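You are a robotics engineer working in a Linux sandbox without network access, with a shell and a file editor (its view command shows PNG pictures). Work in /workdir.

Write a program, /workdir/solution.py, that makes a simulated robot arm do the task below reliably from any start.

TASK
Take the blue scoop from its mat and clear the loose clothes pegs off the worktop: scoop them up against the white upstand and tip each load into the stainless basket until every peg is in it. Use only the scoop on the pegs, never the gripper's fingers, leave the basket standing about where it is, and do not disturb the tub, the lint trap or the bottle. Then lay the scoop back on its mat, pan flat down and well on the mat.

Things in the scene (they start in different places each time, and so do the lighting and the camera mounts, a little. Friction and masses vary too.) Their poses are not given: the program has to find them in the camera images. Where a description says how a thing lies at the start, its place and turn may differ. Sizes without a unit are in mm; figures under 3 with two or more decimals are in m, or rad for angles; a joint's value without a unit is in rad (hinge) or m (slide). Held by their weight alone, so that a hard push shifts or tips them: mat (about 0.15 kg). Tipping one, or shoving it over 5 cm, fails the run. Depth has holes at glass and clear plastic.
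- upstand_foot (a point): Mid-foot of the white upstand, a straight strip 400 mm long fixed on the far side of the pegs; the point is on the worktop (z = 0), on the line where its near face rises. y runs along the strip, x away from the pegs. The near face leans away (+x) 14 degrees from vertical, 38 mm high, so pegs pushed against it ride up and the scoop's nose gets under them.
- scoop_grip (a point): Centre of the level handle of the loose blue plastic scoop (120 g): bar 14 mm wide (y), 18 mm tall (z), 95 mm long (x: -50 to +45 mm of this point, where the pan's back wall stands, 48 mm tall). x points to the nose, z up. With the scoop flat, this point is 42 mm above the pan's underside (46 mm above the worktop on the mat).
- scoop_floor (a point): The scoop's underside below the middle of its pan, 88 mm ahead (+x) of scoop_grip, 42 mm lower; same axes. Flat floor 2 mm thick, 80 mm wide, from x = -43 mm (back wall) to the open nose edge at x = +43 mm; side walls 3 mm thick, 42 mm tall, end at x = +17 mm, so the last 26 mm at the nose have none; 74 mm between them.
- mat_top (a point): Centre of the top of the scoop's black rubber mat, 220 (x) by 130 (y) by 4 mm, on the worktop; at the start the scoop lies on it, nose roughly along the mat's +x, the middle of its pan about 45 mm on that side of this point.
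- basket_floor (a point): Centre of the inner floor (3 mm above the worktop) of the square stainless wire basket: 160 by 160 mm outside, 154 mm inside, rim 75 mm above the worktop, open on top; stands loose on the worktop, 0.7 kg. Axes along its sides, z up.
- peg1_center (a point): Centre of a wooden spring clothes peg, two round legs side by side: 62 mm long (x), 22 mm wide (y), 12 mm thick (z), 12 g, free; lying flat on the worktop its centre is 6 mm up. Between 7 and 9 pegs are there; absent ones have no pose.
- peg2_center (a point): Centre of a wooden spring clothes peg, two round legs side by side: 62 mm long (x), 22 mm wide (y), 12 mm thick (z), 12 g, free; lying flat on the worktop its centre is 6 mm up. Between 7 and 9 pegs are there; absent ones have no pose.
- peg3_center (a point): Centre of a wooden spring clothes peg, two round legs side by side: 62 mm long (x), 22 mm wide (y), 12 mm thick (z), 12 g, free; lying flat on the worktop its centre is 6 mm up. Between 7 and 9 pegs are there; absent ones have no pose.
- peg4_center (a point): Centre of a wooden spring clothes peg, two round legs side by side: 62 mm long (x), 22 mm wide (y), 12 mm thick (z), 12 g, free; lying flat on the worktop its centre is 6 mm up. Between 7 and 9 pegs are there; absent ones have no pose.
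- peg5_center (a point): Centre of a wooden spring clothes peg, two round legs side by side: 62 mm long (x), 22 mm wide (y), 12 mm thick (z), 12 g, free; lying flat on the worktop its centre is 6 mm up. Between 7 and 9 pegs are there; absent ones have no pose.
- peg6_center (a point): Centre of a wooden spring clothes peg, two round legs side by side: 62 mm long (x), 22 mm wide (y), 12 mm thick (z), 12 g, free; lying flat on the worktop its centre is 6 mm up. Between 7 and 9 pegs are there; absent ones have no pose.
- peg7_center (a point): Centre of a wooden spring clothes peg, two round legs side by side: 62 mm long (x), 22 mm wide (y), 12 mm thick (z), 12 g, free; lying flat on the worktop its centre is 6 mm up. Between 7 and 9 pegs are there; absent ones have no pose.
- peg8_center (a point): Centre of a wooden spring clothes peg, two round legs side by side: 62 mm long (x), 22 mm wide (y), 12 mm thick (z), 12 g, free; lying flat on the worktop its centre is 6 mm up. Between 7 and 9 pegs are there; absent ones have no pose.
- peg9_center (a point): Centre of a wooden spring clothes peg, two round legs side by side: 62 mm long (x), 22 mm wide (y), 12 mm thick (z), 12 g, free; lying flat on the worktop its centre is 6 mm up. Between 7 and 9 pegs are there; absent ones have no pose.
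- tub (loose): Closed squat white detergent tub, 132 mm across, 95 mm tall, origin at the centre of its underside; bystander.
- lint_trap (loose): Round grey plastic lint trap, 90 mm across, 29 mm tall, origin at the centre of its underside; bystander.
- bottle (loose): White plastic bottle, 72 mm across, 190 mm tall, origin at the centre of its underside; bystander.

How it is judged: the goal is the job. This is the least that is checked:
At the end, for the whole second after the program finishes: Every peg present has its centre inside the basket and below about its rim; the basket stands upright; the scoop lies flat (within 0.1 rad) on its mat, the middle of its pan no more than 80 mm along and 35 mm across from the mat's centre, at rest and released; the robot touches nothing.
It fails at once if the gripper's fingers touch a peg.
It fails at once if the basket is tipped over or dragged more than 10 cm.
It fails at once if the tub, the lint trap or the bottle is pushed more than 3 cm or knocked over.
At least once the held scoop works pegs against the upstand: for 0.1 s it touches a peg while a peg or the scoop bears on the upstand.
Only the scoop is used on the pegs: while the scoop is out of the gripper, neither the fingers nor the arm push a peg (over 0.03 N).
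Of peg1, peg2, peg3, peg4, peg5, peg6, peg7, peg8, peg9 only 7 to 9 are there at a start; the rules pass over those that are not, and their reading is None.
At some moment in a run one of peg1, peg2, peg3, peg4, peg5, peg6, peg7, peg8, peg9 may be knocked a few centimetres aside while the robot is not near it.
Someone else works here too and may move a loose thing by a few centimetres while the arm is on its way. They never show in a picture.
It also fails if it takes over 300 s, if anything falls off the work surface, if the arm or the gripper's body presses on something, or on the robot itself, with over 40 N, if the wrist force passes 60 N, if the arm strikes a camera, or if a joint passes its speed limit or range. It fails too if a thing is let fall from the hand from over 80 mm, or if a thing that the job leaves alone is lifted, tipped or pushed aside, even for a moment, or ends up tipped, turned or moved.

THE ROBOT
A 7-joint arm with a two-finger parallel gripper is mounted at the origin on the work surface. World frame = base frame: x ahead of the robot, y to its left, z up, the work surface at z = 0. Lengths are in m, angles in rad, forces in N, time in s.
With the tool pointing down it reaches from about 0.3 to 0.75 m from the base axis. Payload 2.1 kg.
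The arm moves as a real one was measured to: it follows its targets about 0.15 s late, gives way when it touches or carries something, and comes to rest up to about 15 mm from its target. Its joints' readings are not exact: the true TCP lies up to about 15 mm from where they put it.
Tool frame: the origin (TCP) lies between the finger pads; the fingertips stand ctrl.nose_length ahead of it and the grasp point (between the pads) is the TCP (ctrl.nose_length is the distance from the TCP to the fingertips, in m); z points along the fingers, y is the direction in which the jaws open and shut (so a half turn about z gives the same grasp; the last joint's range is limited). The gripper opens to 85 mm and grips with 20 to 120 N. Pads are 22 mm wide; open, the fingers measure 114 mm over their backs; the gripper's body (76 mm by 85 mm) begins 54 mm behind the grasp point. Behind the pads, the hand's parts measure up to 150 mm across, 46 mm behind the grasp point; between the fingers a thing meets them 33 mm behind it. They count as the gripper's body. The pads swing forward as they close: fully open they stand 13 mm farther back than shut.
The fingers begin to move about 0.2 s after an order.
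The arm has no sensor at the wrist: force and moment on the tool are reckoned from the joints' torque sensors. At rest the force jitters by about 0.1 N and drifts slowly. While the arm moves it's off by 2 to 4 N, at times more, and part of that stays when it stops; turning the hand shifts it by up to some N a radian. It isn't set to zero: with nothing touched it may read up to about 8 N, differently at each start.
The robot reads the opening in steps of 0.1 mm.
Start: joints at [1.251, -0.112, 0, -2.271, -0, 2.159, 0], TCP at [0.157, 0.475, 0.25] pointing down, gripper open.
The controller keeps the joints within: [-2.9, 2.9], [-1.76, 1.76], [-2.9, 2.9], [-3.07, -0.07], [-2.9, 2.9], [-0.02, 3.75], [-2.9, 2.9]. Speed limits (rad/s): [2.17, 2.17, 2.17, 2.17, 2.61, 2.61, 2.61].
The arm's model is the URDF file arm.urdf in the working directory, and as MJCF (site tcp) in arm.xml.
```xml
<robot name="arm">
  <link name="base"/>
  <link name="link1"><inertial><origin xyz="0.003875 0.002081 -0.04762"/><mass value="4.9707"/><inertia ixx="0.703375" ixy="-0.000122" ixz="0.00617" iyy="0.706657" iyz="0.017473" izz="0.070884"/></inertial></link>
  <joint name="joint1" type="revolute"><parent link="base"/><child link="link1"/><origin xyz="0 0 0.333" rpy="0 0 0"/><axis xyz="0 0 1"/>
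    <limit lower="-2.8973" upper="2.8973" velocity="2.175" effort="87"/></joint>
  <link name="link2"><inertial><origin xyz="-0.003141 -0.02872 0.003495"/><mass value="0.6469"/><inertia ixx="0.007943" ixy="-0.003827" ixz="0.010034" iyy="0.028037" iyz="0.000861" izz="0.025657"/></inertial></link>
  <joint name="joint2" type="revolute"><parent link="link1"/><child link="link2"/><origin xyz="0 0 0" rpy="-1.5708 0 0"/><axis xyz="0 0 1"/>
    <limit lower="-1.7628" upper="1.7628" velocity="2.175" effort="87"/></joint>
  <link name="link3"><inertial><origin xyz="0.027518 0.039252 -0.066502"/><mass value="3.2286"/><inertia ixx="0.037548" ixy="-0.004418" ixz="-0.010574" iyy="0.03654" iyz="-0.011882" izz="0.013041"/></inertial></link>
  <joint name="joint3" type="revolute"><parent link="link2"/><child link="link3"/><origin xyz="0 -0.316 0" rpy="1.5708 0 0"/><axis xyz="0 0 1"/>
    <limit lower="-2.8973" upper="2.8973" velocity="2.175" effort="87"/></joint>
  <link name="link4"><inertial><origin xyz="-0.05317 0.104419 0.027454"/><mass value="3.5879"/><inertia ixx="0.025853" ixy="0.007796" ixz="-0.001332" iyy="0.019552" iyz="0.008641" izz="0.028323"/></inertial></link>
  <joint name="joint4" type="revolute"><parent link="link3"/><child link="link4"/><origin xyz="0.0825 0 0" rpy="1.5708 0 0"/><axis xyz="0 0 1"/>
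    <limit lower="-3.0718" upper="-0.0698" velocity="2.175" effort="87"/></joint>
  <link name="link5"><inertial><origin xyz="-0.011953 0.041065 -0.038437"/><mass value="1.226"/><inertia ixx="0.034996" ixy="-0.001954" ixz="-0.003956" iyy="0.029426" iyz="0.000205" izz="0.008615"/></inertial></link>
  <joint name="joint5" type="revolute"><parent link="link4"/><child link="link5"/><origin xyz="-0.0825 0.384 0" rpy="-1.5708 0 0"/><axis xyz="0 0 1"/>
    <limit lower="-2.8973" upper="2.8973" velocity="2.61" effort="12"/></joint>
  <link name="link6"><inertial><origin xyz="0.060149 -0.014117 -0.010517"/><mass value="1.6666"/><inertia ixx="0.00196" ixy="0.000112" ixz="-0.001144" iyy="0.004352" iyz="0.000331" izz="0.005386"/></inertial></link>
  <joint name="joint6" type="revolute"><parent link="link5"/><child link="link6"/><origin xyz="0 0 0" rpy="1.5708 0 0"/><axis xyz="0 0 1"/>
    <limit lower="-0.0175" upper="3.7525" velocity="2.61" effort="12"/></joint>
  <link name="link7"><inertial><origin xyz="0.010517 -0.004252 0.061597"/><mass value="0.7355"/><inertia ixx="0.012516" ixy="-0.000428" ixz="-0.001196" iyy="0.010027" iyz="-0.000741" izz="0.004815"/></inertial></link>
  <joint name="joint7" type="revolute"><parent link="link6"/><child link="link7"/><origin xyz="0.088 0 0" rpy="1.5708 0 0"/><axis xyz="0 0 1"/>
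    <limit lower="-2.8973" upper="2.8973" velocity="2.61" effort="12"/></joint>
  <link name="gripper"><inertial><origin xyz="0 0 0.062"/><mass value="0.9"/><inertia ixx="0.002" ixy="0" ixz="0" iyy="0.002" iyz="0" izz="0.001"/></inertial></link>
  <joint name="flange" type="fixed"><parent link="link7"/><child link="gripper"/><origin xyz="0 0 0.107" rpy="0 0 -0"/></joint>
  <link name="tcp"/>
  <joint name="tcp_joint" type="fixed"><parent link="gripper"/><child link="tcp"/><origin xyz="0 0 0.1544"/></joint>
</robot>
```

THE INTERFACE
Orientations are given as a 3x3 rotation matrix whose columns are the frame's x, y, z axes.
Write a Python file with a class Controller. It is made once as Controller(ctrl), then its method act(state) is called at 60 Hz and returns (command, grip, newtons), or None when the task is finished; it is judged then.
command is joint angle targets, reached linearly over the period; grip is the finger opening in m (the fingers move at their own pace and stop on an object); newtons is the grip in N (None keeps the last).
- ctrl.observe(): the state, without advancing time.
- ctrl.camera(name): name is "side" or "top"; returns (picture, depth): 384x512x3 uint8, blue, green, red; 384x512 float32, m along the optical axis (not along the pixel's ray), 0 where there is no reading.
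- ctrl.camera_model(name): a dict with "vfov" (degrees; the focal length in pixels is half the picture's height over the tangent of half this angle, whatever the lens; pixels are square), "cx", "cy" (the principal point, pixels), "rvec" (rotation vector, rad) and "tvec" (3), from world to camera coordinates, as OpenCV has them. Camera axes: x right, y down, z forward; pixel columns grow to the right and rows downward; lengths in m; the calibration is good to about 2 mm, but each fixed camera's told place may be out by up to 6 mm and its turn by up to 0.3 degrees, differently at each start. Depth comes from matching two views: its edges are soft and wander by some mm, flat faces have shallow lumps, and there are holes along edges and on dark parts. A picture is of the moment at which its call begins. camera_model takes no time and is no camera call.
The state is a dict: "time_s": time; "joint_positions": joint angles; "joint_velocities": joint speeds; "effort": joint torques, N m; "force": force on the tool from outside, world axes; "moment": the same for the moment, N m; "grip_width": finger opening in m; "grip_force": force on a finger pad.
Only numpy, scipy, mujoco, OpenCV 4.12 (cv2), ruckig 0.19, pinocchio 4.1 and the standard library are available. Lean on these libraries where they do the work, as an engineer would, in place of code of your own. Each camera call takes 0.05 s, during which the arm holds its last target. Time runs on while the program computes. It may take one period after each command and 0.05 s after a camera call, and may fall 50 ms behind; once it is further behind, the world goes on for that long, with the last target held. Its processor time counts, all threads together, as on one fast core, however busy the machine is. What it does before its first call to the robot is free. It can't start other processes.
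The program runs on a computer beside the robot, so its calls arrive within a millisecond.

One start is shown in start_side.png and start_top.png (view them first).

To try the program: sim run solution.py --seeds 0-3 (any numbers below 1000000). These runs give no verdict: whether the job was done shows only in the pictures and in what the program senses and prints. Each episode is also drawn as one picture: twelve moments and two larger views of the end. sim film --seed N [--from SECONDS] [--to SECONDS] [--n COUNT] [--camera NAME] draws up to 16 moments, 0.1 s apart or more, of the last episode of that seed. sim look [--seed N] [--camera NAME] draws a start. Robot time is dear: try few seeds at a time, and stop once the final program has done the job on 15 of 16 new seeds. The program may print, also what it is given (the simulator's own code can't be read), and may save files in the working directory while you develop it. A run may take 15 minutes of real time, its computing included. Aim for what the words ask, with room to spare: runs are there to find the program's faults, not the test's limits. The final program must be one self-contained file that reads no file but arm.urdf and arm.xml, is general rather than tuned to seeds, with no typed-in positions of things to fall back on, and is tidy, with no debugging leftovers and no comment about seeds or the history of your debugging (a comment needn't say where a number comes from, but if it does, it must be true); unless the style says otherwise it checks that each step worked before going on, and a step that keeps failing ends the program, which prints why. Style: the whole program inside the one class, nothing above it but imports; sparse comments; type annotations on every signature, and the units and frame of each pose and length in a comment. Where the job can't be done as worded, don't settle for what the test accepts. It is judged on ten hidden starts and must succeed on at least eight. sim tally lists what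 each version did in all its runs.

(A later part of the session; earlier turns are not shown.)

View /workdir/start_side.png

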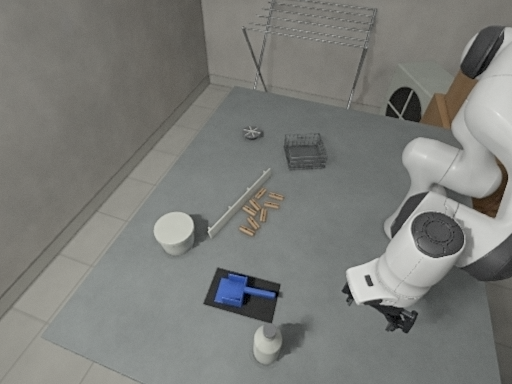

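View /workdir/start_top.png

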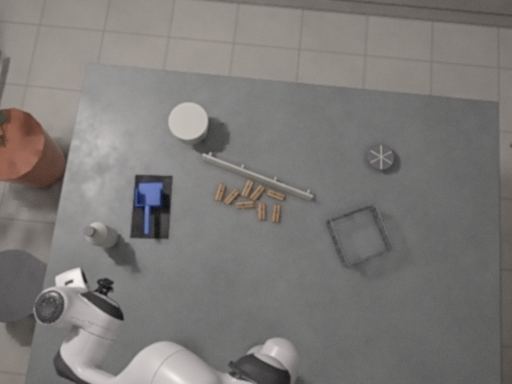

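```bash
cd /workdir; cat > exc.py <<'E'
import numpy as np,pickle
class Controller:
    def __init__(s,c): s.L=[];r=np.random.default_rng(0);s.f=r.uniform(.8,1.2,(4,7))*np.array([.2,.5,1.1,2.2])[:,None];s.ph=r.uniform(0,6,(4,7))
    def act(s,st):
        t=st['time_s']
        if t>25: pickle.dump(s.L,open('d/arm.pkl','wb'));return None
        w=min(t/3,1);w=w*w*(3-2*w)
        q=np.array([1.251,-.112,0,-2.271,0,2.159,0])*(1-w)+w*(np.array([0,.1,0,-1.95,0,2.05,0])+(np.array([.09,.05,.025,.01])[:,None]*np.sin(6.28*s.f*t+s.ph)).sum(0))
        s.L.append((q,st));return q,.02,40
E
sim run exc.py --seeds 0 | head -2
cat > idn.py <<'E'
from armtest import *
from scipy.ndimage import gaussian_filter1d as G
np.set_printoptions(precision=2,suppress=True,linewidth=200)
s=Controller(None);L=pickle.load(open('d/arm.pkl','rb'))
U=np.array([l[0] for l in L]);Q=np.array([l[1]['joint_positions'] for l in L]);E=np.array([l[1]['effort'] for l in L]);V=np.gradient(Q,axis=0)*60;A=np.gradient(V,axis=0)*60
Y=[];Js=[]
for q,v,a in zip(Q,V,A):
    Js.append(s.fk(q)[2]);s.m.opt.gravity[:]=0;s.d.qvel[:]=v;s.d.qacc[:]=a;mujoco.mj_inverse(s.m,s.d);Y.append(s.d.qfrc_inverse.copy())
for dl in (0,1,2,3,4):
    e=np.roll(U,dl,0)-Q;X=[]
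    for i,J in enumerate(Js):
        a,b=J[:3].T@J[:3],J[3:].T@J[3:]
        X.append(np.c_[np.diag(e[i]),a@e[i],b@e[i],-np.diag(V[i]),-a@V[i],-b@V[i],-np.diag(np.sign(V[i])),np.eye(7)])
    X=G(np.array(X),2,axis=0);y=G(np.array(Y),2,axis=0);m=G((abs(V)>.01)*1.,2,axis=0)>.97;m[:10]=0
    c=np.linalg.lstsq(X[m],y[m],rcond=None)[0];print(dl,np.std(X[m]@c-y[m]).round(3),'K',c[:9],'D',c[9:18],'f',c[18:25])
    for kx in(400,750):
      K=np.array([40,30,50,25,35,25,10,kx,15.]);y2=y-X[...,:9]@K;c=np.linalg.lstsq(X[m][:,9:],y2[m],rcond=None)[0];print('   fixedK',np.std(X[m][:,9:]@c-y2[m]).round(3),c[:9],c[9:16],c[16:])
E
python idn.py
```

```text
seed 0: ran (26.32 s)
  peaks (forces smoothed over 0.04 s; joint_speed as a share of its limit): {'wrist_N': 6.77, 'joint_speed': 0.35}
0 1.49 K [ 44.11  58.42  33.15   3.77  32.62   1.43  -2.35 236.49  -2.16] D [ 9.29  9.7   3.11  2.35  5.38  0.54 -0.34 20.65 -0.62] f [ 0.31  1.14  0.69  0.58  0.89  0.38 -0.08]
   fixedK 2.236 [ 8.77  5.44  4.56  5.22  5.47  4.31  1.99 35.57  2.84] [0.14 1.09 1.   1.09 1.39 1.23 0.41] [ 0.17  0.71  0.16 -0.71  0.04 -0.18  0.01]
   fixedK 4.59 [ 8.18  3.19  2.11  5.95  6.73  4.94  1.99 76.34  2.85] [-0.23  1.65  1.41  1.7   1.54  1.48  0.41] [ 0.16  1.24  0.17 -1.05 -0.04 -0.29  0.01]
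1 1.338 K [ 47.92  62.01  36.13   6.35  39.86   6.54  -2.99 282.34  -0.31] D [ 9.28  9.58  3.7   3.    6.36  1.35 -0.29 23.14 -0.32] f [ 0.36  1.25  0.67  0.61  1.07  0.59 -0.06]
   fixedK 1.72 [ 8.14  5.35  5.19  5.3   5.54  4.14  1.93 32.74  2.57] [0.25 1.07 0.82 0.95 1.33 1.28 0.39] [ 0.14  0.7   0.11 -0.71  0.02 -0.18  0.01]
   fixedK 3.649 [ 7.33  3.12  3.32  6.17  6.9   4.84  1.96 70.94  2.51] [-0.05  1.62  1.13  1.47  1.47  1.55  0.39] [ 0.11  1.21  0.08 -1.06 -0.06 -0.28 -0.  ]
2 1.169 K [ 51.79  64.77  38.86  10.73  48.84  13.97  -3.12 339.86   3.03] D [ 9.16  9.35  4.33  3.88  7.44  2.37 -0.11 25.51  0.17] f [ 0.42  1.36  0.62  0.65  1.31  0.88 -0.01]
   fixedK 1.294 [ 7.54  5.37  5.72  5.36  5.52  3.94  1.85 29.54  2.27] [0.34 1.03 0.65 0.82 1.28 1.31 0.38] [ 0.11  0.68  0.07 -0.71  0.   -0.18 -0.  ]
   fixedK 2.761 [ 6.57  3.24  4.38  6.36  6.98  4.68  1.91 64.84  2.13] [0.11 1.57 0.86 1.25 1.4  1.6  0.37] [ 0.07  1.19  0.01 -1.06 -0.08 -0.27 -0.02]
3 0.99 K [ 55.87  65.99  41.22  17.8   59.87  23.24  -2.4  411.78   8.47] D [ 8.95  9.    5.04  5.06  8.59  3.47  0.22 27.42  0.87] f [0.49 1.46 0.55 0.68 1.62 1.26 0.09]
   fixedK 1.036 [ 6.97  5.47  6.1   5.36  5.42  3.69  1.75 25.96  1.94] [0.41 0.99 0.49 0.7  1.23 1.34 0.36] [ 0.09  0.68  0.03 -0.71 -0.01 -0.17 -0.02]
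   fixedK 1.955 [ 5.9   3.52  5.26  6.49  6.95  4.47  1.85 58.01  1.72] [0.23 1.51 0.6  1.05 1.35 1.63 0.36] [ 0.05  1.18 -0.06 -1.07 -0.1  -0.26 -0.04]
4 0.835 K [ 60.91  65.26  43.38  28.3   72.63  32.21  -1.51 500.15  15.96] D [ 8.77  8.6   5.89  6.55  9.68  4.32  0.58 28.39  1.64] f [0.58 1.55 0.46 0.71 2.01 1.67 0.21]
   fixedK 1.024 [ 6.44  5.62  6.34  5.3   5.23  3.38  1.63 21.99  1.59] [0.46 0.94 0.34 0.59 1.2  1.35 0.35] [ 0.08  0.67  0.   -0.71 -0.03 -0.17 -0.03]
   fixedK 1.296 [ 5.31  3.93  5.92  6.53  6.8   4.2   1.76 50.46  1.29] [0.33 1.43 0.37 0.86 1.31 1.66 0.35] [ 0.03  1.17 -0.1  -1.07 -0.13 -0.26 -0.06]
```

```bash
cd /workdir; cat > sn.py <<'E'
import pickle,sys,numpy as np,cv2
from solution import Controller as C
R=[]
for s in sys.argv[1:]:
    D=pickle.load(open(f'd/run{s}.pkl','rb'))
    for t,tag,p,a,b in D['S']:
        T=[]
        for im,n in((a,'top'),(b,'side')):
            u=C.project(D['cams'][n],p[:3]*[1,1,.7]-[.04,0,0] if tag!='end' else np.r_[D['bk'][:2],.03])
            T.append(cv2.resize(cv2.getRectSubPix(im,(80,80),tuple(map(float,u))),None,fx=2.5,fy=2.5,interpolation=2))
        T=np.hstack(T);cv2.putText(T,f'{s} {tag} {t:.0f}',(2,12),0,.45,(0,255,255));R.append(T)
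while len(R)%4:R.append(R[0]*0)
cv2.imwrite('o.png',np.vstack([np.hstack(R[i:i+4]) for i in range(0,len(R),4)]))
E
python sn.py 0
```

View /workdir/o.png

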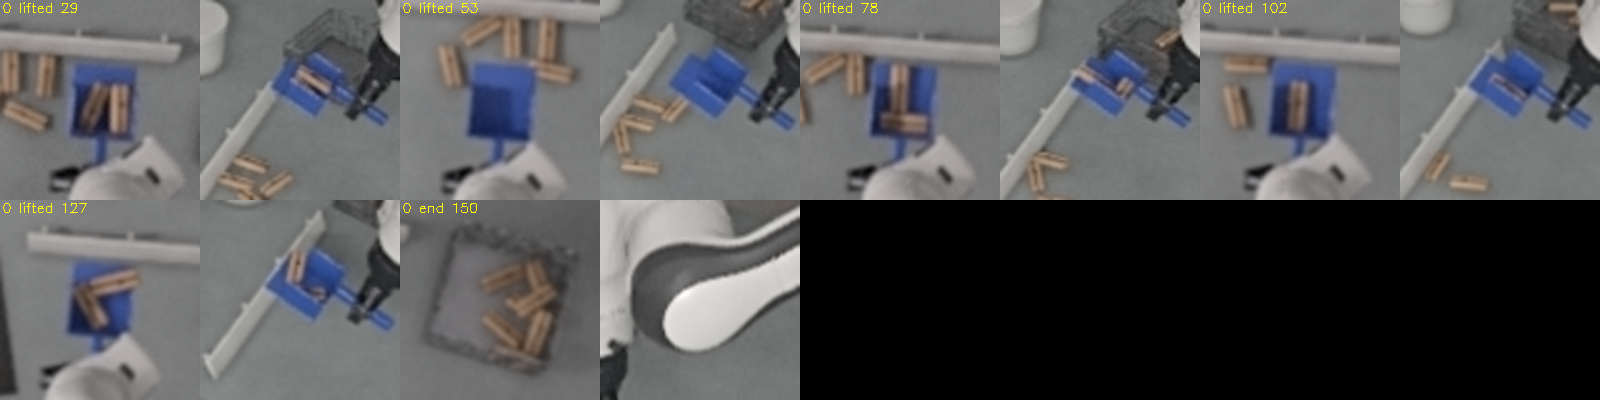

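```bash
cd /workdir; sim film --seed 0 --from 46.5 --to 52 --n 6 --camera side; ls -t pics | head -1; python - <<'E'
import cv2,glob,os
f=max(glob.glob('pics/*'),key=os.path.getmtime);a=cv2.imread(f);print(a.shape);cv2.imwrite('o.png',a)
E
```

View /workdir/o.png

```text
picture: /workdir/pics/part_0_0.png
part_0_0.png
(450, 1200, 3)
```

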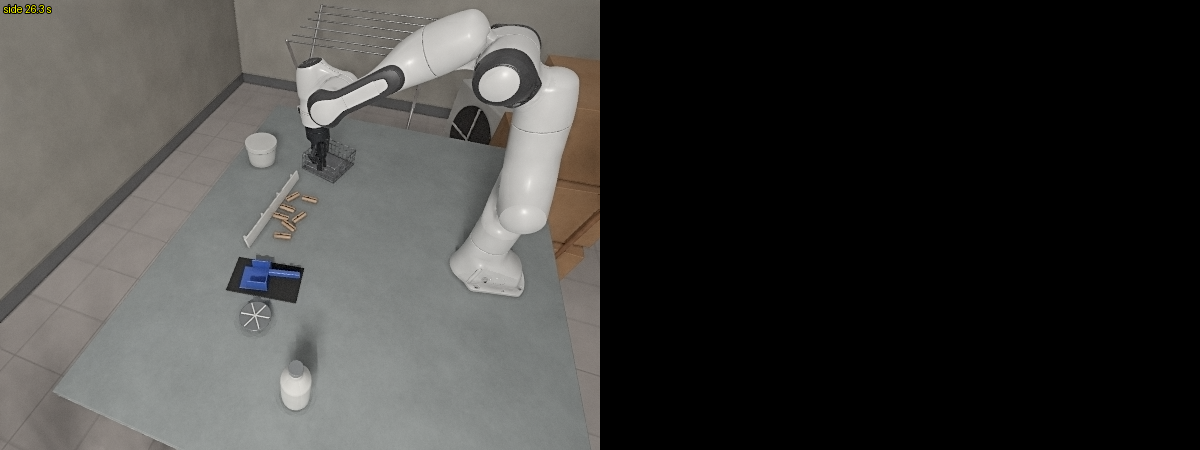

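```bash
cd /workdir; cat > ed.py <<'E'
import re
class Ed:
    def __init__(e,f='solution.py'): e.f=f;e.s=open(f).read()
    def fn(e,name,new):
        m=re.search(r'^    def %s\(.*?(?=^    (def |@|# ----)|\Z)'%name,e.s,re.S|re.M);assert m,name
        e.s=e.s[:m.start()]+(new.strip('\n')+'\n\n' if new else '')+e.s[m.end():]
    def r(e,a,b): assert a in e.s,a;e.s=e.s.replace(a,b)
    def w(e): open(e.f,'w').write(e.s.rstrip()+'\n')
E
cat > e1.py <<'E'
from ed import *
e=Ed()
e.r('''    OPEN = 0.085  # m between the pads
    TRAVEL_Z = 0.13 ''','''    OPEN = 0.075  # m between the pads
    TRAVEL_Z = 0.145 ''')
e.r('0.12, -0.40, 0.95','0.12, -0.40, 0.85')
e.r('''no new stroke after this
''','''no new stroke after this
    # The arm's response: stiffness and damping per joint, then at the TCP (3 linear, 3 angular); SI units.
    STIFFNESS = np.diag([40.0, 30, 50, 25, 35, 25, 10]), np.diag([400.0] * 3 + [15.0] * 3)
    DAMPING = np.diag([6.7, 5.5, 6.2, 5.3, 5.3, 3.5, 1.7]), np.diag([24.0] * 3 + [1.8] * 3)
    FRICTION = np.array([0.4, 0.85, 0.4, 0.6, 1.0, 1.1, 0.3])  # N m
''')
e.r('''        self.bias = np.zeros(7)  # rad, integral term on the joint targets
''','''        self.trail = deque([self.q] * 5, maxlen=5)  # rad, recent references: the arm answers this late
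        self.bias = np.zeros(7)  # N m, integral term
        self.press = 0.0  # N, commanded downward at the nose
''')
e.r('from typing','from collections import deque\nfrom typing')
e.fn('servo','''
    def servo(self, pose: np.ndarray, gain: float = 2.5, bearing: float | None = None) -> tuple[np.ndarray, float, float]:
        """One period's command. Given the force bearing on the nose (N, up), that is regulated instead of height."""
        q = self.solve(pose, self.q)
        if q is None:
            raise RuntimeError(f"pose {pose.round(2)} is out of reach")
        velocity = (q - self.q) / self.DT
        acceleration = np.clip((q - 2 * self.trail[-2] + self.trail[-4]) / (2 * self.DT) ** 2, -5, 5)
        lift = self.kinematics(q)[2][2]
        jacobian, inertial = np.zeros((6, 7)), np.zeros(7)
        mujoco.mj_jacSite(self.model, self.data, jacobian[:3], jacobian[3:], self.model.site("tcp").id)
        mujoco.mj_makeM(self.model, self.data)
        mujoco.mj_mulM(self.model, self.data, inertial, acceleration)
        stiffness, damping = (joints + jacobian.T @ tool @ jacobian for joints, tool in (self.STIFFNESS, self.DAMPING))
        error = self.trail[0] - self.state["joint_positions"]
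        correction = stiffness @ error
        if bearing is None:
            self.press *= 0.85
        else:
            self.press = np.clip(self.press + 3.0 * (self.PRESS - bearing) * self.DT, -3.0, 8.0)
            correction -= lift * (lift @ error) / (lift @ np.linalg.solve(stiffness, lift))
        self.bias = np.clip(self.bias + gain * correction * self.DT, -5.0, 5.0)
        torque = inertial + damping @ velocity + self.FRICTION * np.tanh(velocity / 0.015) + self.bias - self.press * lift
        self.q, self.pose = q, pose.copy()
        self.trail.append(q)
        low, high = self.model.jnt_range.T
        return np.clip(q + np.linalg.solve(stiffness, torque), low + 0.02, high - 0.02), self.opening, self.squeeze
''')
e.fn('accept_place','')
e.fn('move','''
    def trajectory(self, goals: tuple[np.ndarray, ...], pace: float) -> np.ndarray:
        """Poses, one a period, along straight legs through the goals; the legs overlap to round the corners."""
        speeds = pace * np.array([0.35, 0.35, 0.3, 1.2, 1.0, 1.0])  # m/s and rad/s
        steps = np.zeros((0, 6))
        for first, last in zip((self.pose, *goals), goals):
            request, leg = ruckig.InputParameter(6), ruckig.Trajectory(6)
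            request.current_position, request.target_position = first.tolist(), last.tolist()
            request.max_velocity, request.max_acceleration, request.max_jerk = np.outer([1, 2.5, 12], speeds).tolist()
            request.synchronization = ruckig.Synchronization.Phase
            ruckig.Ruckig(6).calculate(request, leg)
            times = np.linspace(0, leg.duration, int(leg.duration / self.DT) + 2)
            more = np.diff([leg.at_time(time)[0] for time in times], axis=0)
            overlap = min(30, len(steps) // 2, len(more) // 2)
            steps[len(steps) - overlap:] += more[:overlap]
            steps = np.vstack([steps, more[overlap:]])
        return self.pose + steps.cumsum(axis=0)

    def move(self, *goals: np.ndarray, pace: float = 1.0, guard: float = np.inf) -> Generator:
        """Moves through poses; stops and returns False if the force changes by more than guard (N)."""
        joints = self.joint_path(self.trajectory(goals, pace)[::6])
        if joints is None:
            raise RuntimeError(f"the way to pose {goals[-1].round(2)} is out of reach")
        fastest = abs(np.diff(joints, axis=0)).max() / (6 * self.DT)  # rad/s
        free = self.state["force"]
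        for pose in self.trajectory(goals, pace * self.JOINT_SPEED / max(fastest, self.JOINT_SPEED)):
            yield self.servo(pose)
            if np.linalg.norm(self.state["force"] - free) > guard:
                return False
        return True
''')
e.r('    DEADLINE','    JOINT_SPEED = 1.3  # rad/s\n    DEADLINE')
e.fn('path_cost','''
    def joint_path(self, poses: np.ndarray) -> np.ndarray | None:
        """Joint angles from here through a series of poses, or None if one is out of reach."""
        joints = [self.q]
        for pose in poses:
            joints.append(self.solve(pose, joints[-1]))
            if joints[-1] is None:
                return None
        return np.array(joints)
''')
e.r('''            slope = swivel[2] * (q[2] + step[2]) + 4 * swivel[6] * excess ** 3
            curvature = swivel[2] ** 2 + 12 * (swivel[6] * excess) ** 2 + 0.02
''','''            twist = swivel * [0, 0, 1.0, 0, 0.3, 0, 0]
            slope = twist @ (q + step) + 4 * swivel[6] * excess ** 3
            curvature = twist @ swivel + 12 * (swivel[6] * excess) ** 2 + 0.01
''')
e.r('if size < 1e-3:','if size < 2e-4:')
e.fn('take_scoop','''
    def take_scoop(self, spot: np.ndarray) -> Generator:
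        for _ in range(5):
            yield from self.move(self.varied(z=self.CLEAR_Z), self.pose_at(spot, self.CLEAR_Z), self.pose_at(spot, 0.08))
            yield from self.hold(0.15)
            seen = self.find_scoop(self.look(2), spot)
            if seen is None:
                yield from self.stand_aside(spot)
                seen = self.find_scoop(self.look(3))
                spot = spot if seen is None else seen
                continue
            spot = seen
            if not (yield from self.move(self.pose_at(spot, 0.06), self.pose_at(spot, self.MAT_TOP), pace=0.2, guard=10.0)):
                continue
            yield from self.hold(0.4)
            self.squeeze = 120.0
            yield from self.set_jaws(0.0)
            if self.holding():
                yield from self.move(self.varied(z=self.TRAVEL_Z), pace=0.7)
                return
            yield from self.set_jaws(self.OPEN)
        yield from self.move(self.varied(z=self.CLEAR_Z))
        raise RuntimeError("cannot grasp the scoop")

    def set_jaws(self, opening: float) -> Generator:
        """Brings the pads gently to an opening (m)."""
        for self.opening in np.linspace(self.state["grip_width"], opening, 50):
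            yield self.servo(self.pose, gain=0.0)
        yield from self.hold(0.5, gain=0.0)
''')
e.r('''        yield from self.move(self.varied(z=self.CLEAR_Z))
        yield from self.move(np.array([0.55 * np.cos(bearing), 0.55 * np.sin(bearing), self.CLEAR_Z, bearing, 0, 0]))
''','''        aside = np.array([0.58 * np.cos(bearing), 0.58 * np.sin(bearing), bearing])  # spot
        yield from self.move(self.varied(z=self.CLEAR_Z), self.pose_at(aside, self.CLEAR_Z))
        yield from self.hold(0.1)
''')
e.r('''        yield from self.move(self.pose_at(spot, self.TRAVEL_Z, self.PUSH_PITCH))
        yield from self.move(self.varied(z=0.025))
''','''        yield from self.move(*(self.pose_at(spot, z, self.PUSH_PITCH) for z in (self.pose[2], 0.025)))
''')
e.fn('touch_down','''
    def touch_down(self) -> Generator:
        """Lowers the scoop until it bears on something; returns the force reading (N, world) in free air."""
        readings = []
        for _ in range(12):
            yield self.servo(self.pose)
            readings.append(self.state["force"])
        heights = deque(maxlen=7)  # m, world z
        for _ in range(200):
            yield self.servo(self.varied(z=self.pose[2] - 0.015 * self.DT))
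            free = np.median(readings[-50:], axis=0)
            readings.append(self.state["force"])
            heights.append(self.measured_pose()[2])
            stopped = heights[0] - heights[-1] < 0.0005 and heights[-1] - self.pose[2] > 0.002
            if self.state["force"][2] - free[2] > (2.5 if stopped else 7.0):
                return free
        raise RuntimeError("the scoop meets no surface")
''')
e.fn('stroke','''
    def stroke(self, start: np.ndarray) -> Generator:
        """Slides the nose from a spot to the upstand and lifts the load along its face."""
        yield from self.move(*(self.pose_at(start, z, self.PUSH_PITCH) for z in (self.pose[2], 0.01)))
        free = yield from self.touch_down()
        gap = yield from self.push(free)
        for side in self.WIGGLE:
            if gap < 0.006:
                break
            yield from self.slide(np.array([-0.012, side]), free)
            gap = yield from self.push(free)
        yield from self.slide(np.array([-0.001, 0.0]), free)
        yield from self.lift_load()

    def push(self, free: np.ndarray) -> Generator:
        """Drives the nose at the upstand until it is stopped; returns the gap (m) left to the foot."""
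        ahead = np.array([np.cos(self.pose[3]), np.sin(self.pose[3]), 0, 0, 0, 0])
        speed = 0.0  # m/s
        for _ in range(900):
            force, nose = self.state["force"] - free, self.measured_pose()
            gap, lag = -self.into(self.upstand, nose[:2])[0], (self.pose - nose) @ ahead
            resistance = -force @ ahead[:3]
            if resistance > (7.0 if gap < 0.003 and lag > 0.004 else self.PUSH_LIMIT) or gap < -0.012 or lag > 0.035:
                break
            speed = min(np.clip(2 * gap, 0.025, 0.06), speed + 0.2 * self.DT, 0.03 if resistance > 7.0 else 1.0)
            yield self.servo(self.pose + ahead * speed * self.DT, 2.5 if resistance < 5.0 else 0.0, force[2])
        return gap

    def slide(self, offset: np.ndarray, free: np.ndarray) -> Generator:
        """Slides the nose on the worktop by an offset (m, upstand frame) from where it stands."""
        x, y = self.out_of(self.upstand, self.into(self.upstand, self.measured_pose()[:2]) + offset)
        for pose in self.trajectory((self.varied(x=x, y=y),), 0.7):
            yield self.servo(pose, 0.0, self.state["force"][2] - free[2])
''')
e.r('    DEADLINE','    WIGGLE = ()\n    DEADLINE')
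e.fn('lift_load','''
    def lift_load(self) -> Generator:
        """Levels the pan, tilts it back while the nose climbs the upstand's face, and lifts it clear."""
        spot = self.pose[[0, 1, 3]]
        way = ((0.0, 0.006, 0.0), (0.004, 0.034, -0.24), (-0.04, self.TRAVEL_Z, self.CARRY_PITCH))  # m ahead, z, pitch
        yield from self.move(*(self.pose_at(self.advanced(spot, x), z, pitch) for x, z, pitch in way), pace=0.45)
''')
e.fn('tip_load','''
    def tip_load(self) -> Generator:
        spot = self.tipping_spot()
        yield from self.move(self.pose_at(spot, self.TRAVEL_Z, self.CARRY_PITCH), pace=0.7)
        yield from self.hold(0.1)
        seen = self.find_basket(self.look(3), self.basket)
        if seen is not None:
            spot[:2] += seen[:2] - self.basket[:2]
            self.basket = seen
        way = ((0.10, -0.05), (0.07, 0.35), (0.06, self.TIP_PITCH))  # world z (m), pitch
        yield from self.move(*(self.pose_at(spot, z, pitch) for z, pitch in way), pace=0.6, guard=10.0)
        yield from self.hold(0.2)
        yield from self.move(self.varied(z=0.12), pace=0.7)
''')
e.fn('tipping_spot','''
    def tipping_spot(self) -> np.ndarray:
        """Picks the heading over the basket that suits the arm best."""
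        best, least = None, np.inf
        for yaw in self.basket[2] + np.arange(16) * np.pi / 8:
            if abs(self.wrap(yaw - self.pose[3])) > 2.0:
                continue
            spot = self.advanced(np.r_[self.basket[:2], yaw], -0.025)
            way = [self.pose, self.pose_at(spot, self.TRAVEL_Z, self.CARRY_PITCH),
                   self.pose_at(self.advanced(spot, 0.03), 0.06, self.TIP_PITCH), self.pose_at(spot, self.CLEAR_Z, self.TIP_PITCH)]
            joints = self.joint_path(np.vstack([np.linspace(first, last, 5)[1:] for first, last in zip(way, way[1:])]))
            if joints is None:
                continue
            cost = abs(np.diff(joints, axis=0)).max(axis=1).sum() + 4 * max(0.0, joints[:, 3].max() + 1.1)
            if cost < least:
                best, least = spot, cost
        if best is None:
            raise RuntimeError("the basket is out of reach")
        return best
''')
e.fn('return_scoop','''
    def return_scoop(self) -> Generator:
        yield from self.move(self.varied(z=self.CLEAR_Z), *(self.pose_at(self.resting_spot(), z) for z in (self.CLEAR_Z, 0.1)))
        yield from self.hold(0.1)
        seen = self.find_mat(self.look(2), self.mat)
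        self.mat = self.mat if seen is None else seen
        yield from self.move(*(self.pose_at(self.resting_spot(), z) for z in (0.07, 0.022)), pace=0.6)
        yield from self.touch_down()
        yield from self.set_jaws(0.06)
        yield from self.move(self.varied(z=self.CLEAR_Z), pace=0.6)
''')
e.r('''    @staticmethod
    def axes(''','''    def advanced(self, spot: np.ndarray, distance: float) -> np.ndarray:
        """A spot moved a distance (m) along its own x axis."""
        return np.r_[self.out_of(spot, np.array([distance, 0.0])), spot[2]]

    @staticmethod
    def axes(''')
e.w()
E
python e1.py
cat > mock.py <<'E'
"""own mock-up: scoop fixed to the arm, perception stubbed"""
import os;os.environ['OMP_NUM_THREADS']='1';os.environ['OPENBLAS_NUM_THREADS']='1'
import numpy as np,mujoco,sys,pickle,collections,io,contextlib
from solution import Controller as B
np.set_printoptions(precision=3,suppress=True,linewidth=200)
LAY=[([.696,-.029,-.101],[.588,-.346,1.25]),([.666,.032,-.186],[.46,-.382,1.15]),([.7,.026,-.098],[.52,-.438,1.55]),([.561,-.066,-.372],[.384,-.39,1.35]),([.642,-.011,-.487],[.408,-.31,.7]),([.671,.074,.1],[.468,.462,.45]),([.705,-.046,.119],[.4,.382,.7]),([.672,.076,-.124],[.44,.398,1.5])]
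def segd(a,b):
    t=np.linspace(-.025,.025,11)[:,None];A=a[:2]+t*[np.cos(a[2]),np.sin(a[2])];C=b[:2]+t*[np.cos(b[2]),np.sin(b[2])]
    return np.linalg.norm(A[:,None]-C,axis=-1).min()
def episode(seed,over={},verbose=False,pegs=None):
    r=np.random.default_rng(seed);up,bk=map(np.array,LAY[seed%8]);n=r.integers(7,10);P=[];k=0
    while len(P)<n:
        k+=1
        if k%1500==0:P=[]
        p=np.array([r.uniform(-.105,-.02),r.uniform(-.115,.115),r.uniform(0,np.pi) if r.random()<.6 else r.normal(0,.3)])
        if p[0]+.025*abs(np.cos(p[2]))+.012<0 and all(segd(p,o)>.024 for o in P):P.append(p)
    if pegs is not None:P=[np.array(p) for p in pegs];n=len(P)
    mu=r.uniform(.25,.5);mt=r.uniform(.3,.6);f=lambda v:' '.join(map(str,v))
    sc=''.join(f'<geom type="box" pos="{f(((a+b)/2-B.GRIP)*[1,-1,-1])}" size="{f((b-a)/2)}" mass=".024" friction="{mu}" contype="2" conaffinity="1"/>' for a,b in B.SCOOP)
    x=open('arm.xml').read().replace('<site name="tcp" pos="0 0 0.1544"/>',f'<site name="tcp" pos="0 0 0.1544"/><body name="sc" pos="0 0 .1544" euler="{r.normal(0,.01)} {r.normal(0,.01)} {r.normal(0,.012)}">{sc}<site name="nose" pos=".131 0 .042"/><geom name="fing" type="box" size=".012 .02 .019" mass="0" contype="2" conaffinity="1"/></body>')
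    w=f'<geom type="plane" size="2 2 1" friction="{mt}"/><body pos="{up[0]} {up[1]} 0" euler="0 0 {up[2]}"><body euler="0 .244 0"><geom type="box" pos=".004 0 .015" size=".004 .2 .0242" friction="{mu}"/></body></body><body pos="{bk[0]} {bk[1]} 0" euler="0 0 {bk[2]}"><geom type="box" size=".08 .08 .003"/>'
    w+=''.join(f'<geom type="box" pos="{a*.0785} {b*.0785} .0375" size="{.0015 if a else .08} {.0015 if b else .08} .0375"/>' for a,b in((1,0),(-1,0),(0,1),(0,-1)))+'</body>'
    for p in P:w+=f'<body pos="{f(B.out_of(up,p[:2]))} .006" euler="0 0 {p[2]+up[2]}"><freejoint/>'+''.join(f'<geom type="capsule" size=".006" fromto="-.025 {y} 0 .025 {y} 0" mass=".006" friction="{mu}"/>' for y in(-.005,.005))+'</body>'
    x=x.replace('</worldbody>',w+'</worldbody>').replace('<worldbody>','<option timestep="0.00166667" integrator="implicitfast" cone="elliptic" impratio="3"/><default><geom solref=".004 1" solimp=".98 .999 .001" friction=".3"/></default><worldbody>')
    m=mujoco.MjModel.from_xml_string(x);d=mujoco.MjData(m);m.dof_frictionloss[:7]=np.array([.45,.95,.4,.65,1.2,1.35,.35])*r.uniform(.75,1.25,7);m.dof_damping[:7]=np.diag(B.DAMPING[0]);m.dof_solimp[:7,:2]=.99;m.dof_solref[:7,0]=.004
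    am=mujoco.MjModel.from_xml_path('arm.xml');ad=mujoco.MjData(am)
    d.qpos[:7]=[.8,-.112,0,-2.271,0,2.159,0];mujoco.mj_forward(m,d);F=np.zeros(3);fb=r.normal(0,2,3);fm=r.normal(0,.4,(3,7));log=[];L=[]
    def st():return dict(time_s=d.time,joint_positions=d.qpos[:7].copy(),joint_velocities=d.qvel[:7].copy(),force=F+fb+r.normal(0,.25,3)+fm@np.tanh(d.qvel[:7]/.03),grip_width=.013)
    def truth():
        p=d.xpos[-n:];X=d.xmat[-n:];return np.c_[p[:,:2],np.arctan2(X[:,3],X[:,0])],p[:,2],np.all(abs(B.into(bk,p[:,:2]))<.078,1)&(p[:,2]<.075)
    S=collections.Counter()
    class Ct:
        def observe(s):return st()
    class C(B):
        def read_camera(s,n):return {}
        def run(s):
            s.upstand=up+r.normal(0,[.001,.002,.005]);s.basket=bk+r.normal(0,.004,3);s.mat=np.array([.5,-np.sign(bk[1])*.45,0]);s.obstacles=np.array([[.33,.58,.19]]);s.bottle=np.array([.33,.58])
            yield from s.hold(.5)
            yield from s.clear_pegs()
        def look(s,k):d.time+=.1*k+.15;return [None,None]
        def hidden(s,v):return s.pose[2]<.2
        def find_basket(s,v,near=None):return s.basket
        def fit_scoop(s,v,g,held):return np.r_[d.site('nose').xpos[:2]+r.normal(0,.0015,2),g[2:]]
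        def find_pegs(s,v):
            p,z,i=truth();p=p[~i&(z<.05)];log.append(f'{d.time:.0f} pegs {np.c_[B.into(up,p[:,:2])*1e3,np.degrees(p[:,2]-up[2])%180].round().astype(int).tolist()}');return p+r.normal(0,[.0015,.0015,.06],p.shape)
        def see_load(s,v):
            p,z,i=truth();R=d.site('nose').xmat.reshape(3,3)*[1,-1,-1];t=np.linspace(-.029,.029,30)[:,None]
            return np.vstack([np.zeros((0,2))]+[((d.xpos[-n+j]+t*d.xmat[-n+j][::3]+y*d.xmat[-n+j][1::3]-d.site('nose').xpos)@R)[:,:2] for j in range(n) if z[j]>.06 for y in np.linspace(-.009,.009,10)])
        def lift_load(s,*a):
            g=B.into(up,d.site('nose').xpos[:2]);S['jam']+=g[0]<-.006;S['strokes']+=1
            yield from super().lift_load(*a);s.ld=(truth()[1]>.06).sum();S['empty']+=s.ld==0;log.append(f'{d.time:.0f}   stop {g} load {s.ld}')
        def tip_load(s):
            b=truth()[2].sum();ld=((truth()[1]>.06)&~truth()[2]).sum();yield from super().tip_load();sp=ld-(truth()[2].sum()-b);S['spill']+=sp
            if sp:log.append('   SPILL')
    for k,v in over.items():setattr(C,k,v)
    c=C(Ct());U=collections.deque([d.qpos[:7].copy()]*5,5);J=np.zeros((6,7));sb=m.body('sc').id;fg=m.geom('fing').id;fmax=vmax=0;out=io.StringIO()
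    while d.time<300:
        s_=st()
        with contextlib.redirect_stdout(out):a=c.act(s_)
        if a is None:break
        if verbose:
            g=c.steps;nn=[]
            while g is not None: nn.append(g.gi_code.co_name);g=g.gi_yieldfrom
            L.append((d.time,'/'.join(dict.fromkeys(nn[1:])),c.pose.copy(),c.measured_pose(),s_['force'],0,.013,s_['joint_positions'],c.bias,s_['joint_velocities']))
        U.append(a[0]);ad.qpos[:]=d.qpos[:7];mujoco.mj_forward(am,ad);mujoco.mj_jacSite(am,ad,J[:3],J[3:],0)
        K=B.STIFFNESS[0]+J.T@B.STIFFNESS[1]@J;D=J.T@B.DAMPING[1]@J
        for i in range(10):
            d.qfrc_applied[:7]=ad.qfrc_bias+K@(U[0]+(U[1]-U[0])*(i+1)/10-d.qpos[:7])-D@d.qvel[:7];mujoco.mj_step(m,d)
        mujoco.mj_rnePostConstraint(m,d);F+=.5*(d.cfrc_ext[sb,3:]-F);fmax=max(fmax,np.linalg.norm(F));vmax=max(vmax,abs(d.qvel[:7]).max())
        if (d.contact.geom==fg).any():S['finger']=1
    p,z,i=truth();S['left']=(~i).sum();S['fail']=int(not i.all());S['t']=d.time
    if verbose:print('\n'.join(log));pickle.dump(dict(L=L,up=up),open('d/runm.pkl','wb'))
    return seed,S,fmax,vmax,out.getvalue(),log
def batch(seeds,over={},pegs=None):
    import multiprocessing as mp
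    with mp.Pool(4) as p:R=p.starmap(episode,[(s,over,False,None if pegs is None else pegs[s]) for s in seeds],1)
    T=collections.Counter()
    for x in R:T.update(x[1])
    print(over,{k:round(float(v)/len(R),2) for k,v in T.items()},'tmax %.0f F %.0f v %.2f'%(max(x[1]['t'] for x in R),max(x[2] for x in R),max(x[3] for x in R)))
    for x in R:
        if x[1]['fail'] or x[1]['finger']:print('   FAIL',x[0],x[4].strip(),[l for l in x[5] if 'pegs' in l][-1],'spill',x[1]['spill'])
    sys.stdout.flush();return R
if __name__=='__main__':print(episode(int(sys.argv[1]),verbose=True)[:5])
E
time python mock.py 0; python tr.py m 0 25 15
```

```text
1 pegs [[-100, 18, 88], [-98, 98, 163], [-50, 22, 166], [-45, -113, 32], [-64, -82, 42], [-71, -25, 34], [-31, 113, 66], [-102, -81, 38], [-51, 56, 1]]
13   stop [-0.133  0.116] load 0
23 pegs [[-100, 18, 88], [-97, 98, 162], [-50, 22, 166], [-45, -113, 32], [-64, -82, 42], [-71, -25, 34], [-31, 113, 66], [-102, -81, 38], [-51, 56, 1]]
31   stop [-0.131  0.113] load 0
42 pegs [[-100, 18, 88], [-95, 98, 162], [-50, 22, 166], [-45, -113, 32], [-64, -82, 42], [-71, -25, 34], [-31, 113, 66], [-102, -81, 38], [-51, 56, 1]]
50   stop [-0.072  0.11 ] load 0
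61 pegs [[-100, 18, 88], [-44, 92, 131], [-50, 22, 166], [-45, -113, 32], [-64, -82, 42], [-71, -25, 34], [-17, 112, 98], [-102, -81, 38], [-51, 53, 176]]
(0, Counter({'t': 65.05012019997253, 'left': np.int64(9), 'jam': np.int64(4), 'strokes': 4, 'empty': np.int64(3), 'fail': 1, 'spill': np.int64(0)}), np.float64(117.27957143773293), np.float64(1.3294164952026533), 'Stopped: the way to pose [ 0.5  -0.09  0.14 -0.11 -0.4   0.  ] is out of reach\n')
0.00 hold [-303.7  453.3  208.4    0.0] e [0.0 0.0 0.0 0.0 0.0 0.0] F [ 2.0 -4.3  0.2] w13.0
0.25 hold [-303.7  453.3  208.4    0.0] e [-0.0 -0.0 -0.0  0.0  0.0 -0.0] F [ 2.5 -4.6 -0.3] w13.0
0.95 ar_pegs/calibrate/move [-303.7  453.3  208.4    0.1] e [-0.0 -0.0 -0.0  0.0  0.1 -0.0] F [ 2.1 -4.5 -0.2] w13.0
1.20 ar_pegs/calibrate/move [-302.7  448.7  206.3    3.9] e [-2.8  8.1 -2.1 16.4  0.5 -0.0] F [ 1.6 -3.7 -0.1] w13.0
1.45 ar_pegs/calibrate/move [-287.1  402.3  205.4   13.5] e [-5.1 21.6 -3.0 42.0 -5.9 -0.5] F [ 1.6 -3.1 -0.3] w13.0
1.70 ar_pegs/calibrate/move [-261.7  319.0  210.1   29.4] e [ -5.0  22.9   1.7  48.3 -12.4  -2.3] F [ 1.5 -3.1 -0.7] w13.0
1.95 ar_pegs/calibrate/move [-238.4  237.7  209.6   53.5] e [ -7.2  26.8   1.1  56.8 -11.0  -5.5] F [ 1.5 -4.1 -0.5] w13.0
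2.20 ar_pegs/calibrate/move [-212.8  154.8  206.6   81.1] e [-7.0 29.0 -1.8 61.8 -6.1 -7.9] F [ 2.4 -3.3  0.1] w13.0
2.45 ar_pegs/calibrate/move [-187.2   70.5  207.8  102.4] e [-5.5 24.8 -0.3 50.7 -6.2 -6.4] F [ 2.9 -3.6 -0.3] w13.0
2.70 ar_pegs/calibrate/move [-173.2   16.1  199.3  121.5] e [-3.3 10.2 11.3 19.9  2.3 -4.6] F [ 2.5 -5.2 -0.4] w13.0
2.95 ar_pegs/calibrate/move [-171.6    8.3  148.1  125.1] e [-2.6  5.6 21.6  9.5  5.1 -3.3] F [ 2.6 -4.9  0.5] w13.0
3.20 ar_pegs/calibrate/move [-169.1    6.9   73.9  127.2] e [-0.2  4.2 15.7  5.4  7.2  2.1] F [ 2.9 -5.3  0.4] w13.0
3.45 ar_pegs/calibrate/move [-167.5    2.7   31.7  126.7] e [ 1.4 -0.0  4.7 -1.4  6.7  2.7] F [ 2.4 -4.8 -0.1] w13.0
3.70 s/calibrate/touch_down [-167.5    2.2   29.1  123.2] e [ 1.5 -0.5  4.1 -2.1  3.2  2.8] F [ 2.2 -4.3 -0.1] w13.0
3.95 s/calibrate/touch_down [-168.9    2.0   27.0  122.9] e [ 0.1 -0.7  4.2 -2.3  2.9  2.6] F [ 2.0 -5.4  0.2] w13.0
4.20 s/calibrate/touch_down [-169.4    1.7   21.2  118.4] e [-0.5 -1.0  2.2 -2.6 -1.6  2.5] F [ 2.4 -5.6  0.1] w13.0
4.45 s/calibrate/touch_down [-169.2    1.6   16.7  117.9] e [-0.2 -1.1  1.4 -2.8 -2.1  2.2] F [ 2.7 -4.8  0.5] w13.0
4.70 s/calibrate/touch_down [-169.3    2.1   12.9  118.3] e [-0.3 -0.6  1.4 -1.8 -1.7  2.0] F [ 2.9 -4.9  0.1] w13.0
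4.95 s/calibrate/touch_down [-169.4    2.6    9.3  118.7] e [-0.5 -0.1  1.5 -0.9 -1.3  1.7] F [ 2.4 -4.7  0.2] w13.0
5.20 s/calibrate/touch_down [-169.5    2.6    5.4  119.1] e [-0.6 -0.1  1.4 -0.8 -0.9  1.4] F [ 2.4 -4.8 -0.1] w13.0
5.45 s/calibrate/touch_down [-169.6    2.6    1.6  119.1] e [-0.6 -0.1  1.3 -0.7 -0.9  1.2] F [ 2.6 -4.7  0.6] w13.0
6.15 ar_pegs/calibrate/move [-167.9    6.3    0.0  118.0] e [-0.3 -0.0  1.0 -0.5 -2.0  1.1] F [-0.0 -5.1  5.8] w13.0
6.40 ar_pegs/calibrate/move [-166.0    6.8    6.1  112.3] e [ 1.6  0.6 -6.7  0.2 -7.7  2.0] F [ 2.1 -3.5  0.5] w13.0
6.65 ar_pegs/calibrate/move [-166.5    7.5   26.7  112.4] e [ 1.1  1.2 -2.8  1.3 -7.6  3.3] F [ 1.7 -3.4  0.1] w13.0
6.90 clear_pegs/stroke/move [-167.2    7.6   29.4  113.9] e [ 0.0 -1.0 -0.6  1.4 -6.1  3.4] F [ 2.5 -4.1  0.0] w13.0
7.15 clear_pegs/stroke/move [-163.5   29.2   30.0  116.4] e [ -2.5 -14.4   0.0   1.4  -3.6  -2.6] F [ 2.9 -4.3 -1.2] w13.0
7.40 clear_pegs/stroke/move [-153.2   84.7   29.9  120.2] e [ -1.5 -12.0  -0.1   4.9   0.2  -9.1] F [ 2.9 -3.9 -0.7] w13.0
7.65 clear_pegs/stroke/move [-149.1  110.6   26.5  125.2] e [-0.7 -3.9  3.0  1.9  5.2 -7.8] F [ 2.8 -4.3  0.1] w13.0
7.90 clear_pegs/stroke/move [-149.8  110.4   12.4  129.2] e [-1.3 -4.1  2.0 -0.2  9.2 -7.0] F [ 2.4 -5.0 -0.3] w13.0
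8.15 pegs/stroke/touch_down [-149.9  112.7   10.5  127.9] e [-1.4 -1.8  0.5  3.4  7.9 -6.2] F [ 2.7 -4.2 -0.5] w13.0
8.40 pegs/stroke/touch_down [-147.6  114.0    9.4  120.6] e [ 0.9 -0.6  2.6  3.5  0.6 -3.6] F [ 2.1 -4.7  0.6] w13.0
8.65 pegs/stroke/touch_down [-147.2  114.6    4.1  119.0] e [ 1.3  0.1  1.1  1.1 -1.0 -1.7] F [ 2.8 -5.3 -0.0] w13.0
8.90 pegs/stroke/touch_down [-147.5  114.7    0.1  119.7] e [ 1.0  0.1  0.8 -1.2 -0.3 -0.8] F [ 2.4 -4.4 -0.1] w13.0
9.15 clear_pegs/stroke/push [-147.1  114.9    0.0  118.0] e [-1.7  0.4  2.0 -2.0 -2.0  0.1] F [ 2.3 -4.5  0.8] w13.0
9.40 clear_pegs/stroke/push [-138.1  115.8    0.4  112.3] e [-6.1  1.4  2.4  1.4 -7.7  3.4] F [ 3.1 -4.7  1.1] w13.0
9.65 lear_pegs/stroke/slide [-127.5  116.5    2.8  104.8] e [  3.0   1.5   4.8   0.5 -15.2   6.9] F [ 1.5 -3.7  0.6] w13.0
9.90 /stroke/lift_load/move [-132.7  117.6    2.9  108.0] e [  1.4   1.6   4.9   1.7 -12.0   7.2] F [ 2.5 -4.1  0.2] w13.0
10.15 /stroke/lift_load/move [-135.1  116.3    0.4  110.4] e [-1.0  0.4  1.2 -0.6  8.1  5.8] F [ 2.1 -4.4  0.1] w13.0
10.40 /stroke/lift_load/move [-134.7  115.8    0.3   67.4] e [-0.7 -0.2 -2.9 -9.2 24.6  9.3] F [ 2.0 -4.4  0.4] w13.0
10.65 /stroke/lift_load/move [-133.4  114.6    2.5    5.4] e [ 0.3 -1.4 -6.2 -7.6 27.6  4.0] F [ 1.9 -4.7  0.8] w13.0
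10.90 /stroke/lift_load/move [-131.6  115.8   13.5  -73.6] e [ 0.7 -0.2 -4.9 -2.4 33.1  0.1] F [ 2.1 -4.4  0.5] w13.0
11.15 /stroke/lift_load/move [-130.6  115.4   26.6 -173.3] e [ 0.3 -0.5 -2.9 -0.2 25.7 -2.7] F [ 2.5 -5.1  0.9] w13.0
11.40 /stroke/lift_load/move [-132.0  116.1   39.3 -240.2] e [ 2.6  0.1 -5.7  1.3 14.0 -4.8] F [ 1.0 -4.1 -0.9] w13.0
11.65 /stroke/lift_load/move [-142.5  118.3   64.3 -283.1] e [ 2.9  2.2 -8.6  0.3 12.9  7.3] F [ 1.1 -3.3 -1.0] w13.0
11.90 /stroke/lift_load/move [-155.3  116.6   95.2 -327.5] e [ 2.6  0.4 -8.8 -1.6 13.6 10.0] F [ 1.2 -3.2 -1.1] w13.0
12.15 /stroke/lift_load/move [-166.2  117.3  125.6 -373.5] e [ 2.9  1.0 -6.7  6.4  8.4  2.9] F [ 1.6 -3.2 -0.4] w13.0
12.40 /stroke/lift_load/move [-173.1  117.6  141.8 -396.4] e [ 0.8  1.3 -2.6  4.2  2.7  3.0] F [ 1.9 -4.5  0.1] w13.0
12.65 ear_pegs/tip_load/move [-173.6  117.1  142.5 -396.8] e [ 0.3  1.4 -2.5  4.1  3.2  4.2] F [ 2.3 -4.5  0.2] w13.0
12.90 ear_pegs/tip_load/move [-171.3  105.0  142.3 -393.3] e [-1.4  6.9 -2.7 26.6  6.7  1.0] F [ 2.5 -4.2  0.2] w13.0
13.15 ear_pegs/tip_load/move [-163.4   67.2  145.8 -398.6] e [-3.6 13.8  0.8 52.6  1.4 -0.3] F [ 2.8 -4.4  0.6] w13.0
13.40 ear_pegs/tip_load/move [-152.5   18.3  145.8 -398.6] e [-4.2 15.1  0.8 59.6  1.4  0.7] F [ 2.9 -4.2  0.1] w13.0
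13.65 ear_pegs/tip_load/move [-139.3  -31.3  145.3 -402.5] e [-2.3 16.0  0.3 72.1 -2.5 -1.7] F [ 3.3 -4.1 -0.1] w13.0
13.90 ear_pegs/tip_load/move [-127.0  -81.6  144.9 -404.1] e [-1.5 16.0 -0.1 74.5 -4.1 -1.1] F [ 3.1 -3.8 -0.3] w13.0
14.15 ear_pegs/tip_load/move [-116.1 -131.7  145.1 -402.3] e [-2.0 16.3  0.1 72.4 -2.3  0.5] F [ 3.3 -4.4 -0.2] w13.0
14.40 ear_pegs/tip_load/move [-105.2 -181.7  145.2 -400.4] e [-2.6 16.6  0.2 70.9 -0.4  0.8] F [ 3.3 -3.9  0.2] w13.0
14.65 ear_pegs/tip_load/move [ -93.9 -232.4  144.9 -399.9] e [-2.7 16.4 -0.1 70.1  0.1  0.6] F [ 3.1 -3.6 -0.4] w13.0
14.90 ear_pegs/tip_load/move [ -82.6 -281.4  144.5 -400.3] e [-1.5 12.0 -0.5 54.0 -0.3  0.4] F [ 2.8 -3.7 -0.7] w13.0
15.15 ear_pegs/tip_load/move [ -77.8 -307.2  143.5 -399.9] e [-0.7  3.8 -1.5 20.0  0.1 -1.4] F [ 3.0 -4.0 -0.4] w13.0
15.85 ear_pegs/tip_load/move [ -77.5 -308.8  144.4 -400.2] e [-0.6  2.8 -0.6 14.3 -0.2 -0.8] F [ 2.6 -4.3  0.6] w13.0
16.10 ear_pegs/tip_load/move [ -79.7 -310.4  143.1 -390.6] e [ -2.7   1.1   1.5   5.7 -17.1  -2.5] F [ 1.8 -3.6  0.4] w13.0
16.35 ear_pegs/tip_load/move [ -79.4 -311.2  134.6 -303.6] e [ -2.5   0.3   7.2  -2.1 -40.1  -6.6] F [ 1.3 -3.5  0.4] w13.0
16.60 ear_pegs/tip_load/move [ -76.4 -312.0  115.7 -161.8] e [  0.6  -0.4   6.1  -2.0 -37.1  -7.3] F [ 2.1 -4.0  0.0] w13.0
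16.85 ear_pegs/tip_load/move [ -76.3 -311.9   99.5  -49.9] e [  0.6  -0.3   1.9  -0.3 -35.8  -8.6] F [ 1.8 -3.3  0.3] w13.0
17.10 ear_pegs/tip_load/move [ -73.8 -312.3   91.6   65.9] e [  3.1  -0.7   4.0   0.4 -49.4   2.9] F [ 2.0 -3.2  0.2] w13.0
17.35 ear_pegs/tip_load/move [ -77.5 -313.7   78.1  212.0] e [ -0.6  -2.1   1.3  -2.5 -47.4   4.1] F [ 3.0 -3.5 -0.1] w13.0
17.60 ear_pegs/tip_load/move [ -78.0 -311.9   73.2  330.3] e [ -1.0  -0.4   3.1  -0.8 -41.3   4.4] F [ 3.1 -3.8 -0.8] w13.0
17.85 ear_pegs/tip_load/move [ -77.0 -310.6   70.7  443.0] e [ -0.1   0.9   3.6   1.5 -52.9   2.0] F [ 2.6 -3.8 -0.2] w13.0
18.10 ear_pegs/tip_load/move [ -77.3 -312.5   64.5  593.9] e [ -0.4  -0.9   0.4  -1.3 -50.9  -1.6] F [ 2.8 -3.8 -0.3] w13.0
18.35 ear_pegs/tip_load/move [ -76.7 -312.2   60.4  743.5] e [  0.3  -0.6  -0.9  -1.3 -39.2  -2.1] F [ 3.0 -3.9 -0.2] w13.0
18.60 ear_pegs/tip_load/move [ -76.3 -311.8   60.3  830.0] e [  0.6  -0.2   0.2   0.7 -16.0  -0.5] F [ 3.3 -4.0  0.1] w13.0
18.85 ear_pegs/tip_load/hold [ -76.2 -311.8   61.6  838.6] e [  0.8  -0.2   1.6   2.0 -11.4   0.5] F [ 2.3 -4.8  0.5] w13.0
19.10 ear_pegs/tip_load/move [ -76.5 -312.5   61.6  838.7] e [  0.4  -1.0   0.2   0.7 -11.3   0.5] F [ 2.3 -4.9 -0.1] w13.0
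19.35 ear_pegs/tip_load/move [ -78.3 -311.8   72.3  846.2] e [ -1.4  -0.3 -10.2  -1.0  -3.8  -5.2] F [ 2.5 -3.1  0.1] w13.0
19.60 ear_pegs/tip_load/move [ -77.1 -312.1  105.5  850.5] e [-0.2 -0.6 -6.6  0.7  0.5 -0.5] F [ 1.8 -3.3 -0.2] w13.0
19.85 ear_pegs/tip_load/move [ -77.0 -311.9  119.2  849.6] e [-0.1 -0.3 -0.8  1.3 -0.4  0.1] F [ 2.4 -4.4  0.7] w13.0
20.55 spect/stand_aside/move [ -77.1 -311.7  119.8  849.8] e [-0.2 -0.2 -5.8  0.9 -0.2 -0.4] F [ 2.1 -3.2 -0.7] w13.0
20.80 spect/stand_aside/move [ -76.4 -310.5  145.0  853.8] e [  0.6   1.1 -14.8  -0.8   3.8  -1.1] F [ 2.1 -3.0  0.2] w13.0
21.05 spect/stand_aside/move [ -76.5 -311.6  197.8  854.1] e [  0.5   0.1 -11.6  -0.5   4.5   4.0] F [ 2.1 -2.4  0.0] w13.0
21.30 spect/stand_aside/move [ -80.7 -312.9  231.8  843.0] e [  5.9   4.8  -5.5 -31.1  36.3   3.1] F [ 2.3 -4.0  1.0] w13.0
21.55 spect/stand_aside/move [-106.7 -328.5  232.5  730.8] e [ 12.0   9.5  -7.5 -60.4  67.8   1.1] F [ 2.1 -4.2  1.2] w13.0
21.80 spect/stand_aside/move [-147.2 -352.5  239.0  546.6] e [ 11.3  10.8  -1.0 -62.0  62.1  -0.6] F [ 1.7 -4.7  1.5] w13.0
22.05 spect/stand_aside/move [-186.4 -381.1  246.7  355.1] e [ 11.9   7.5   6.7 -69.8  49.2   6.7] F [ 1.6 -4.3  1.5] w13.0
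22.30 spect/stand_aside/move [-228.2 -409.1  242.0  182.5] e [  9.3   4.3   2.0 -75.4  52.2   9.7] F [ 1.2 -4.1  0.6] w13.0
22.55 spect/stand_aside/move [-259.2 -429.3  237.1   49.9] e [  3.4   0.0  -2.9 -43.7  31.8  13.8] F [ 1.6 -4.4  1.2] w13.0
22.80 spect/stand_aside/hold [-261.0 -429.2  236.0   15.6] e [  5.6   2.7  -4.0 -11.2  15.6  13.0] F [ 1.9 -3.6 -0.1] w13.0
23.50 clear_pegs/stroke/move [-261.6 -429.4  236.9   14.0] e [  4.3  -0.8  -3.1 -11.2  13.2   6.8] F [ 1.7 -3.6 -0.3] w13.0
23.75 clear_pegs/stroke/move [-260.6 -404.5  241.5    4.7] e [ -3.9 -17.5   1.5 -29.4  -5.2   2.4] F [ 1.6 -3.9 -0.0] w13.0
24.00 clear_pegs/stroke/move [-242.1 -325.6  244.3    2.7] e [ -3.9 -22.8   4.3 -29.9 -25.7   1.9] F [ 1.6 -3.6 -0.4] w13.0
24.25 clear_pegs/stroke/move [-223.0 -239.9  241.3   28.9] e [ -4.5 -26.6   1.3 -33.4 -19.3  -0.1] F [ 2.0 -3.6  0.2] w13.0
24.50 clear_pegs/stroke/move [-204.4 -156.2  238.5   57.7] e [ -5.6 -32.3  -1.5 -38.9 -10.2  -4.0] F [ 2.6 -3.6 -0.1] w13.0
24.75 clear_pegs/stroke/move [-182.6  -68.1  240.7   78.2] e [ -3.5 -33.7   0.7 -37.3  -9.4 -13.2] F [ 3.0 -4.2 -0.5] w13.0

real	0m4.025s
user	0m3.822s
sys	0m0.116s
```

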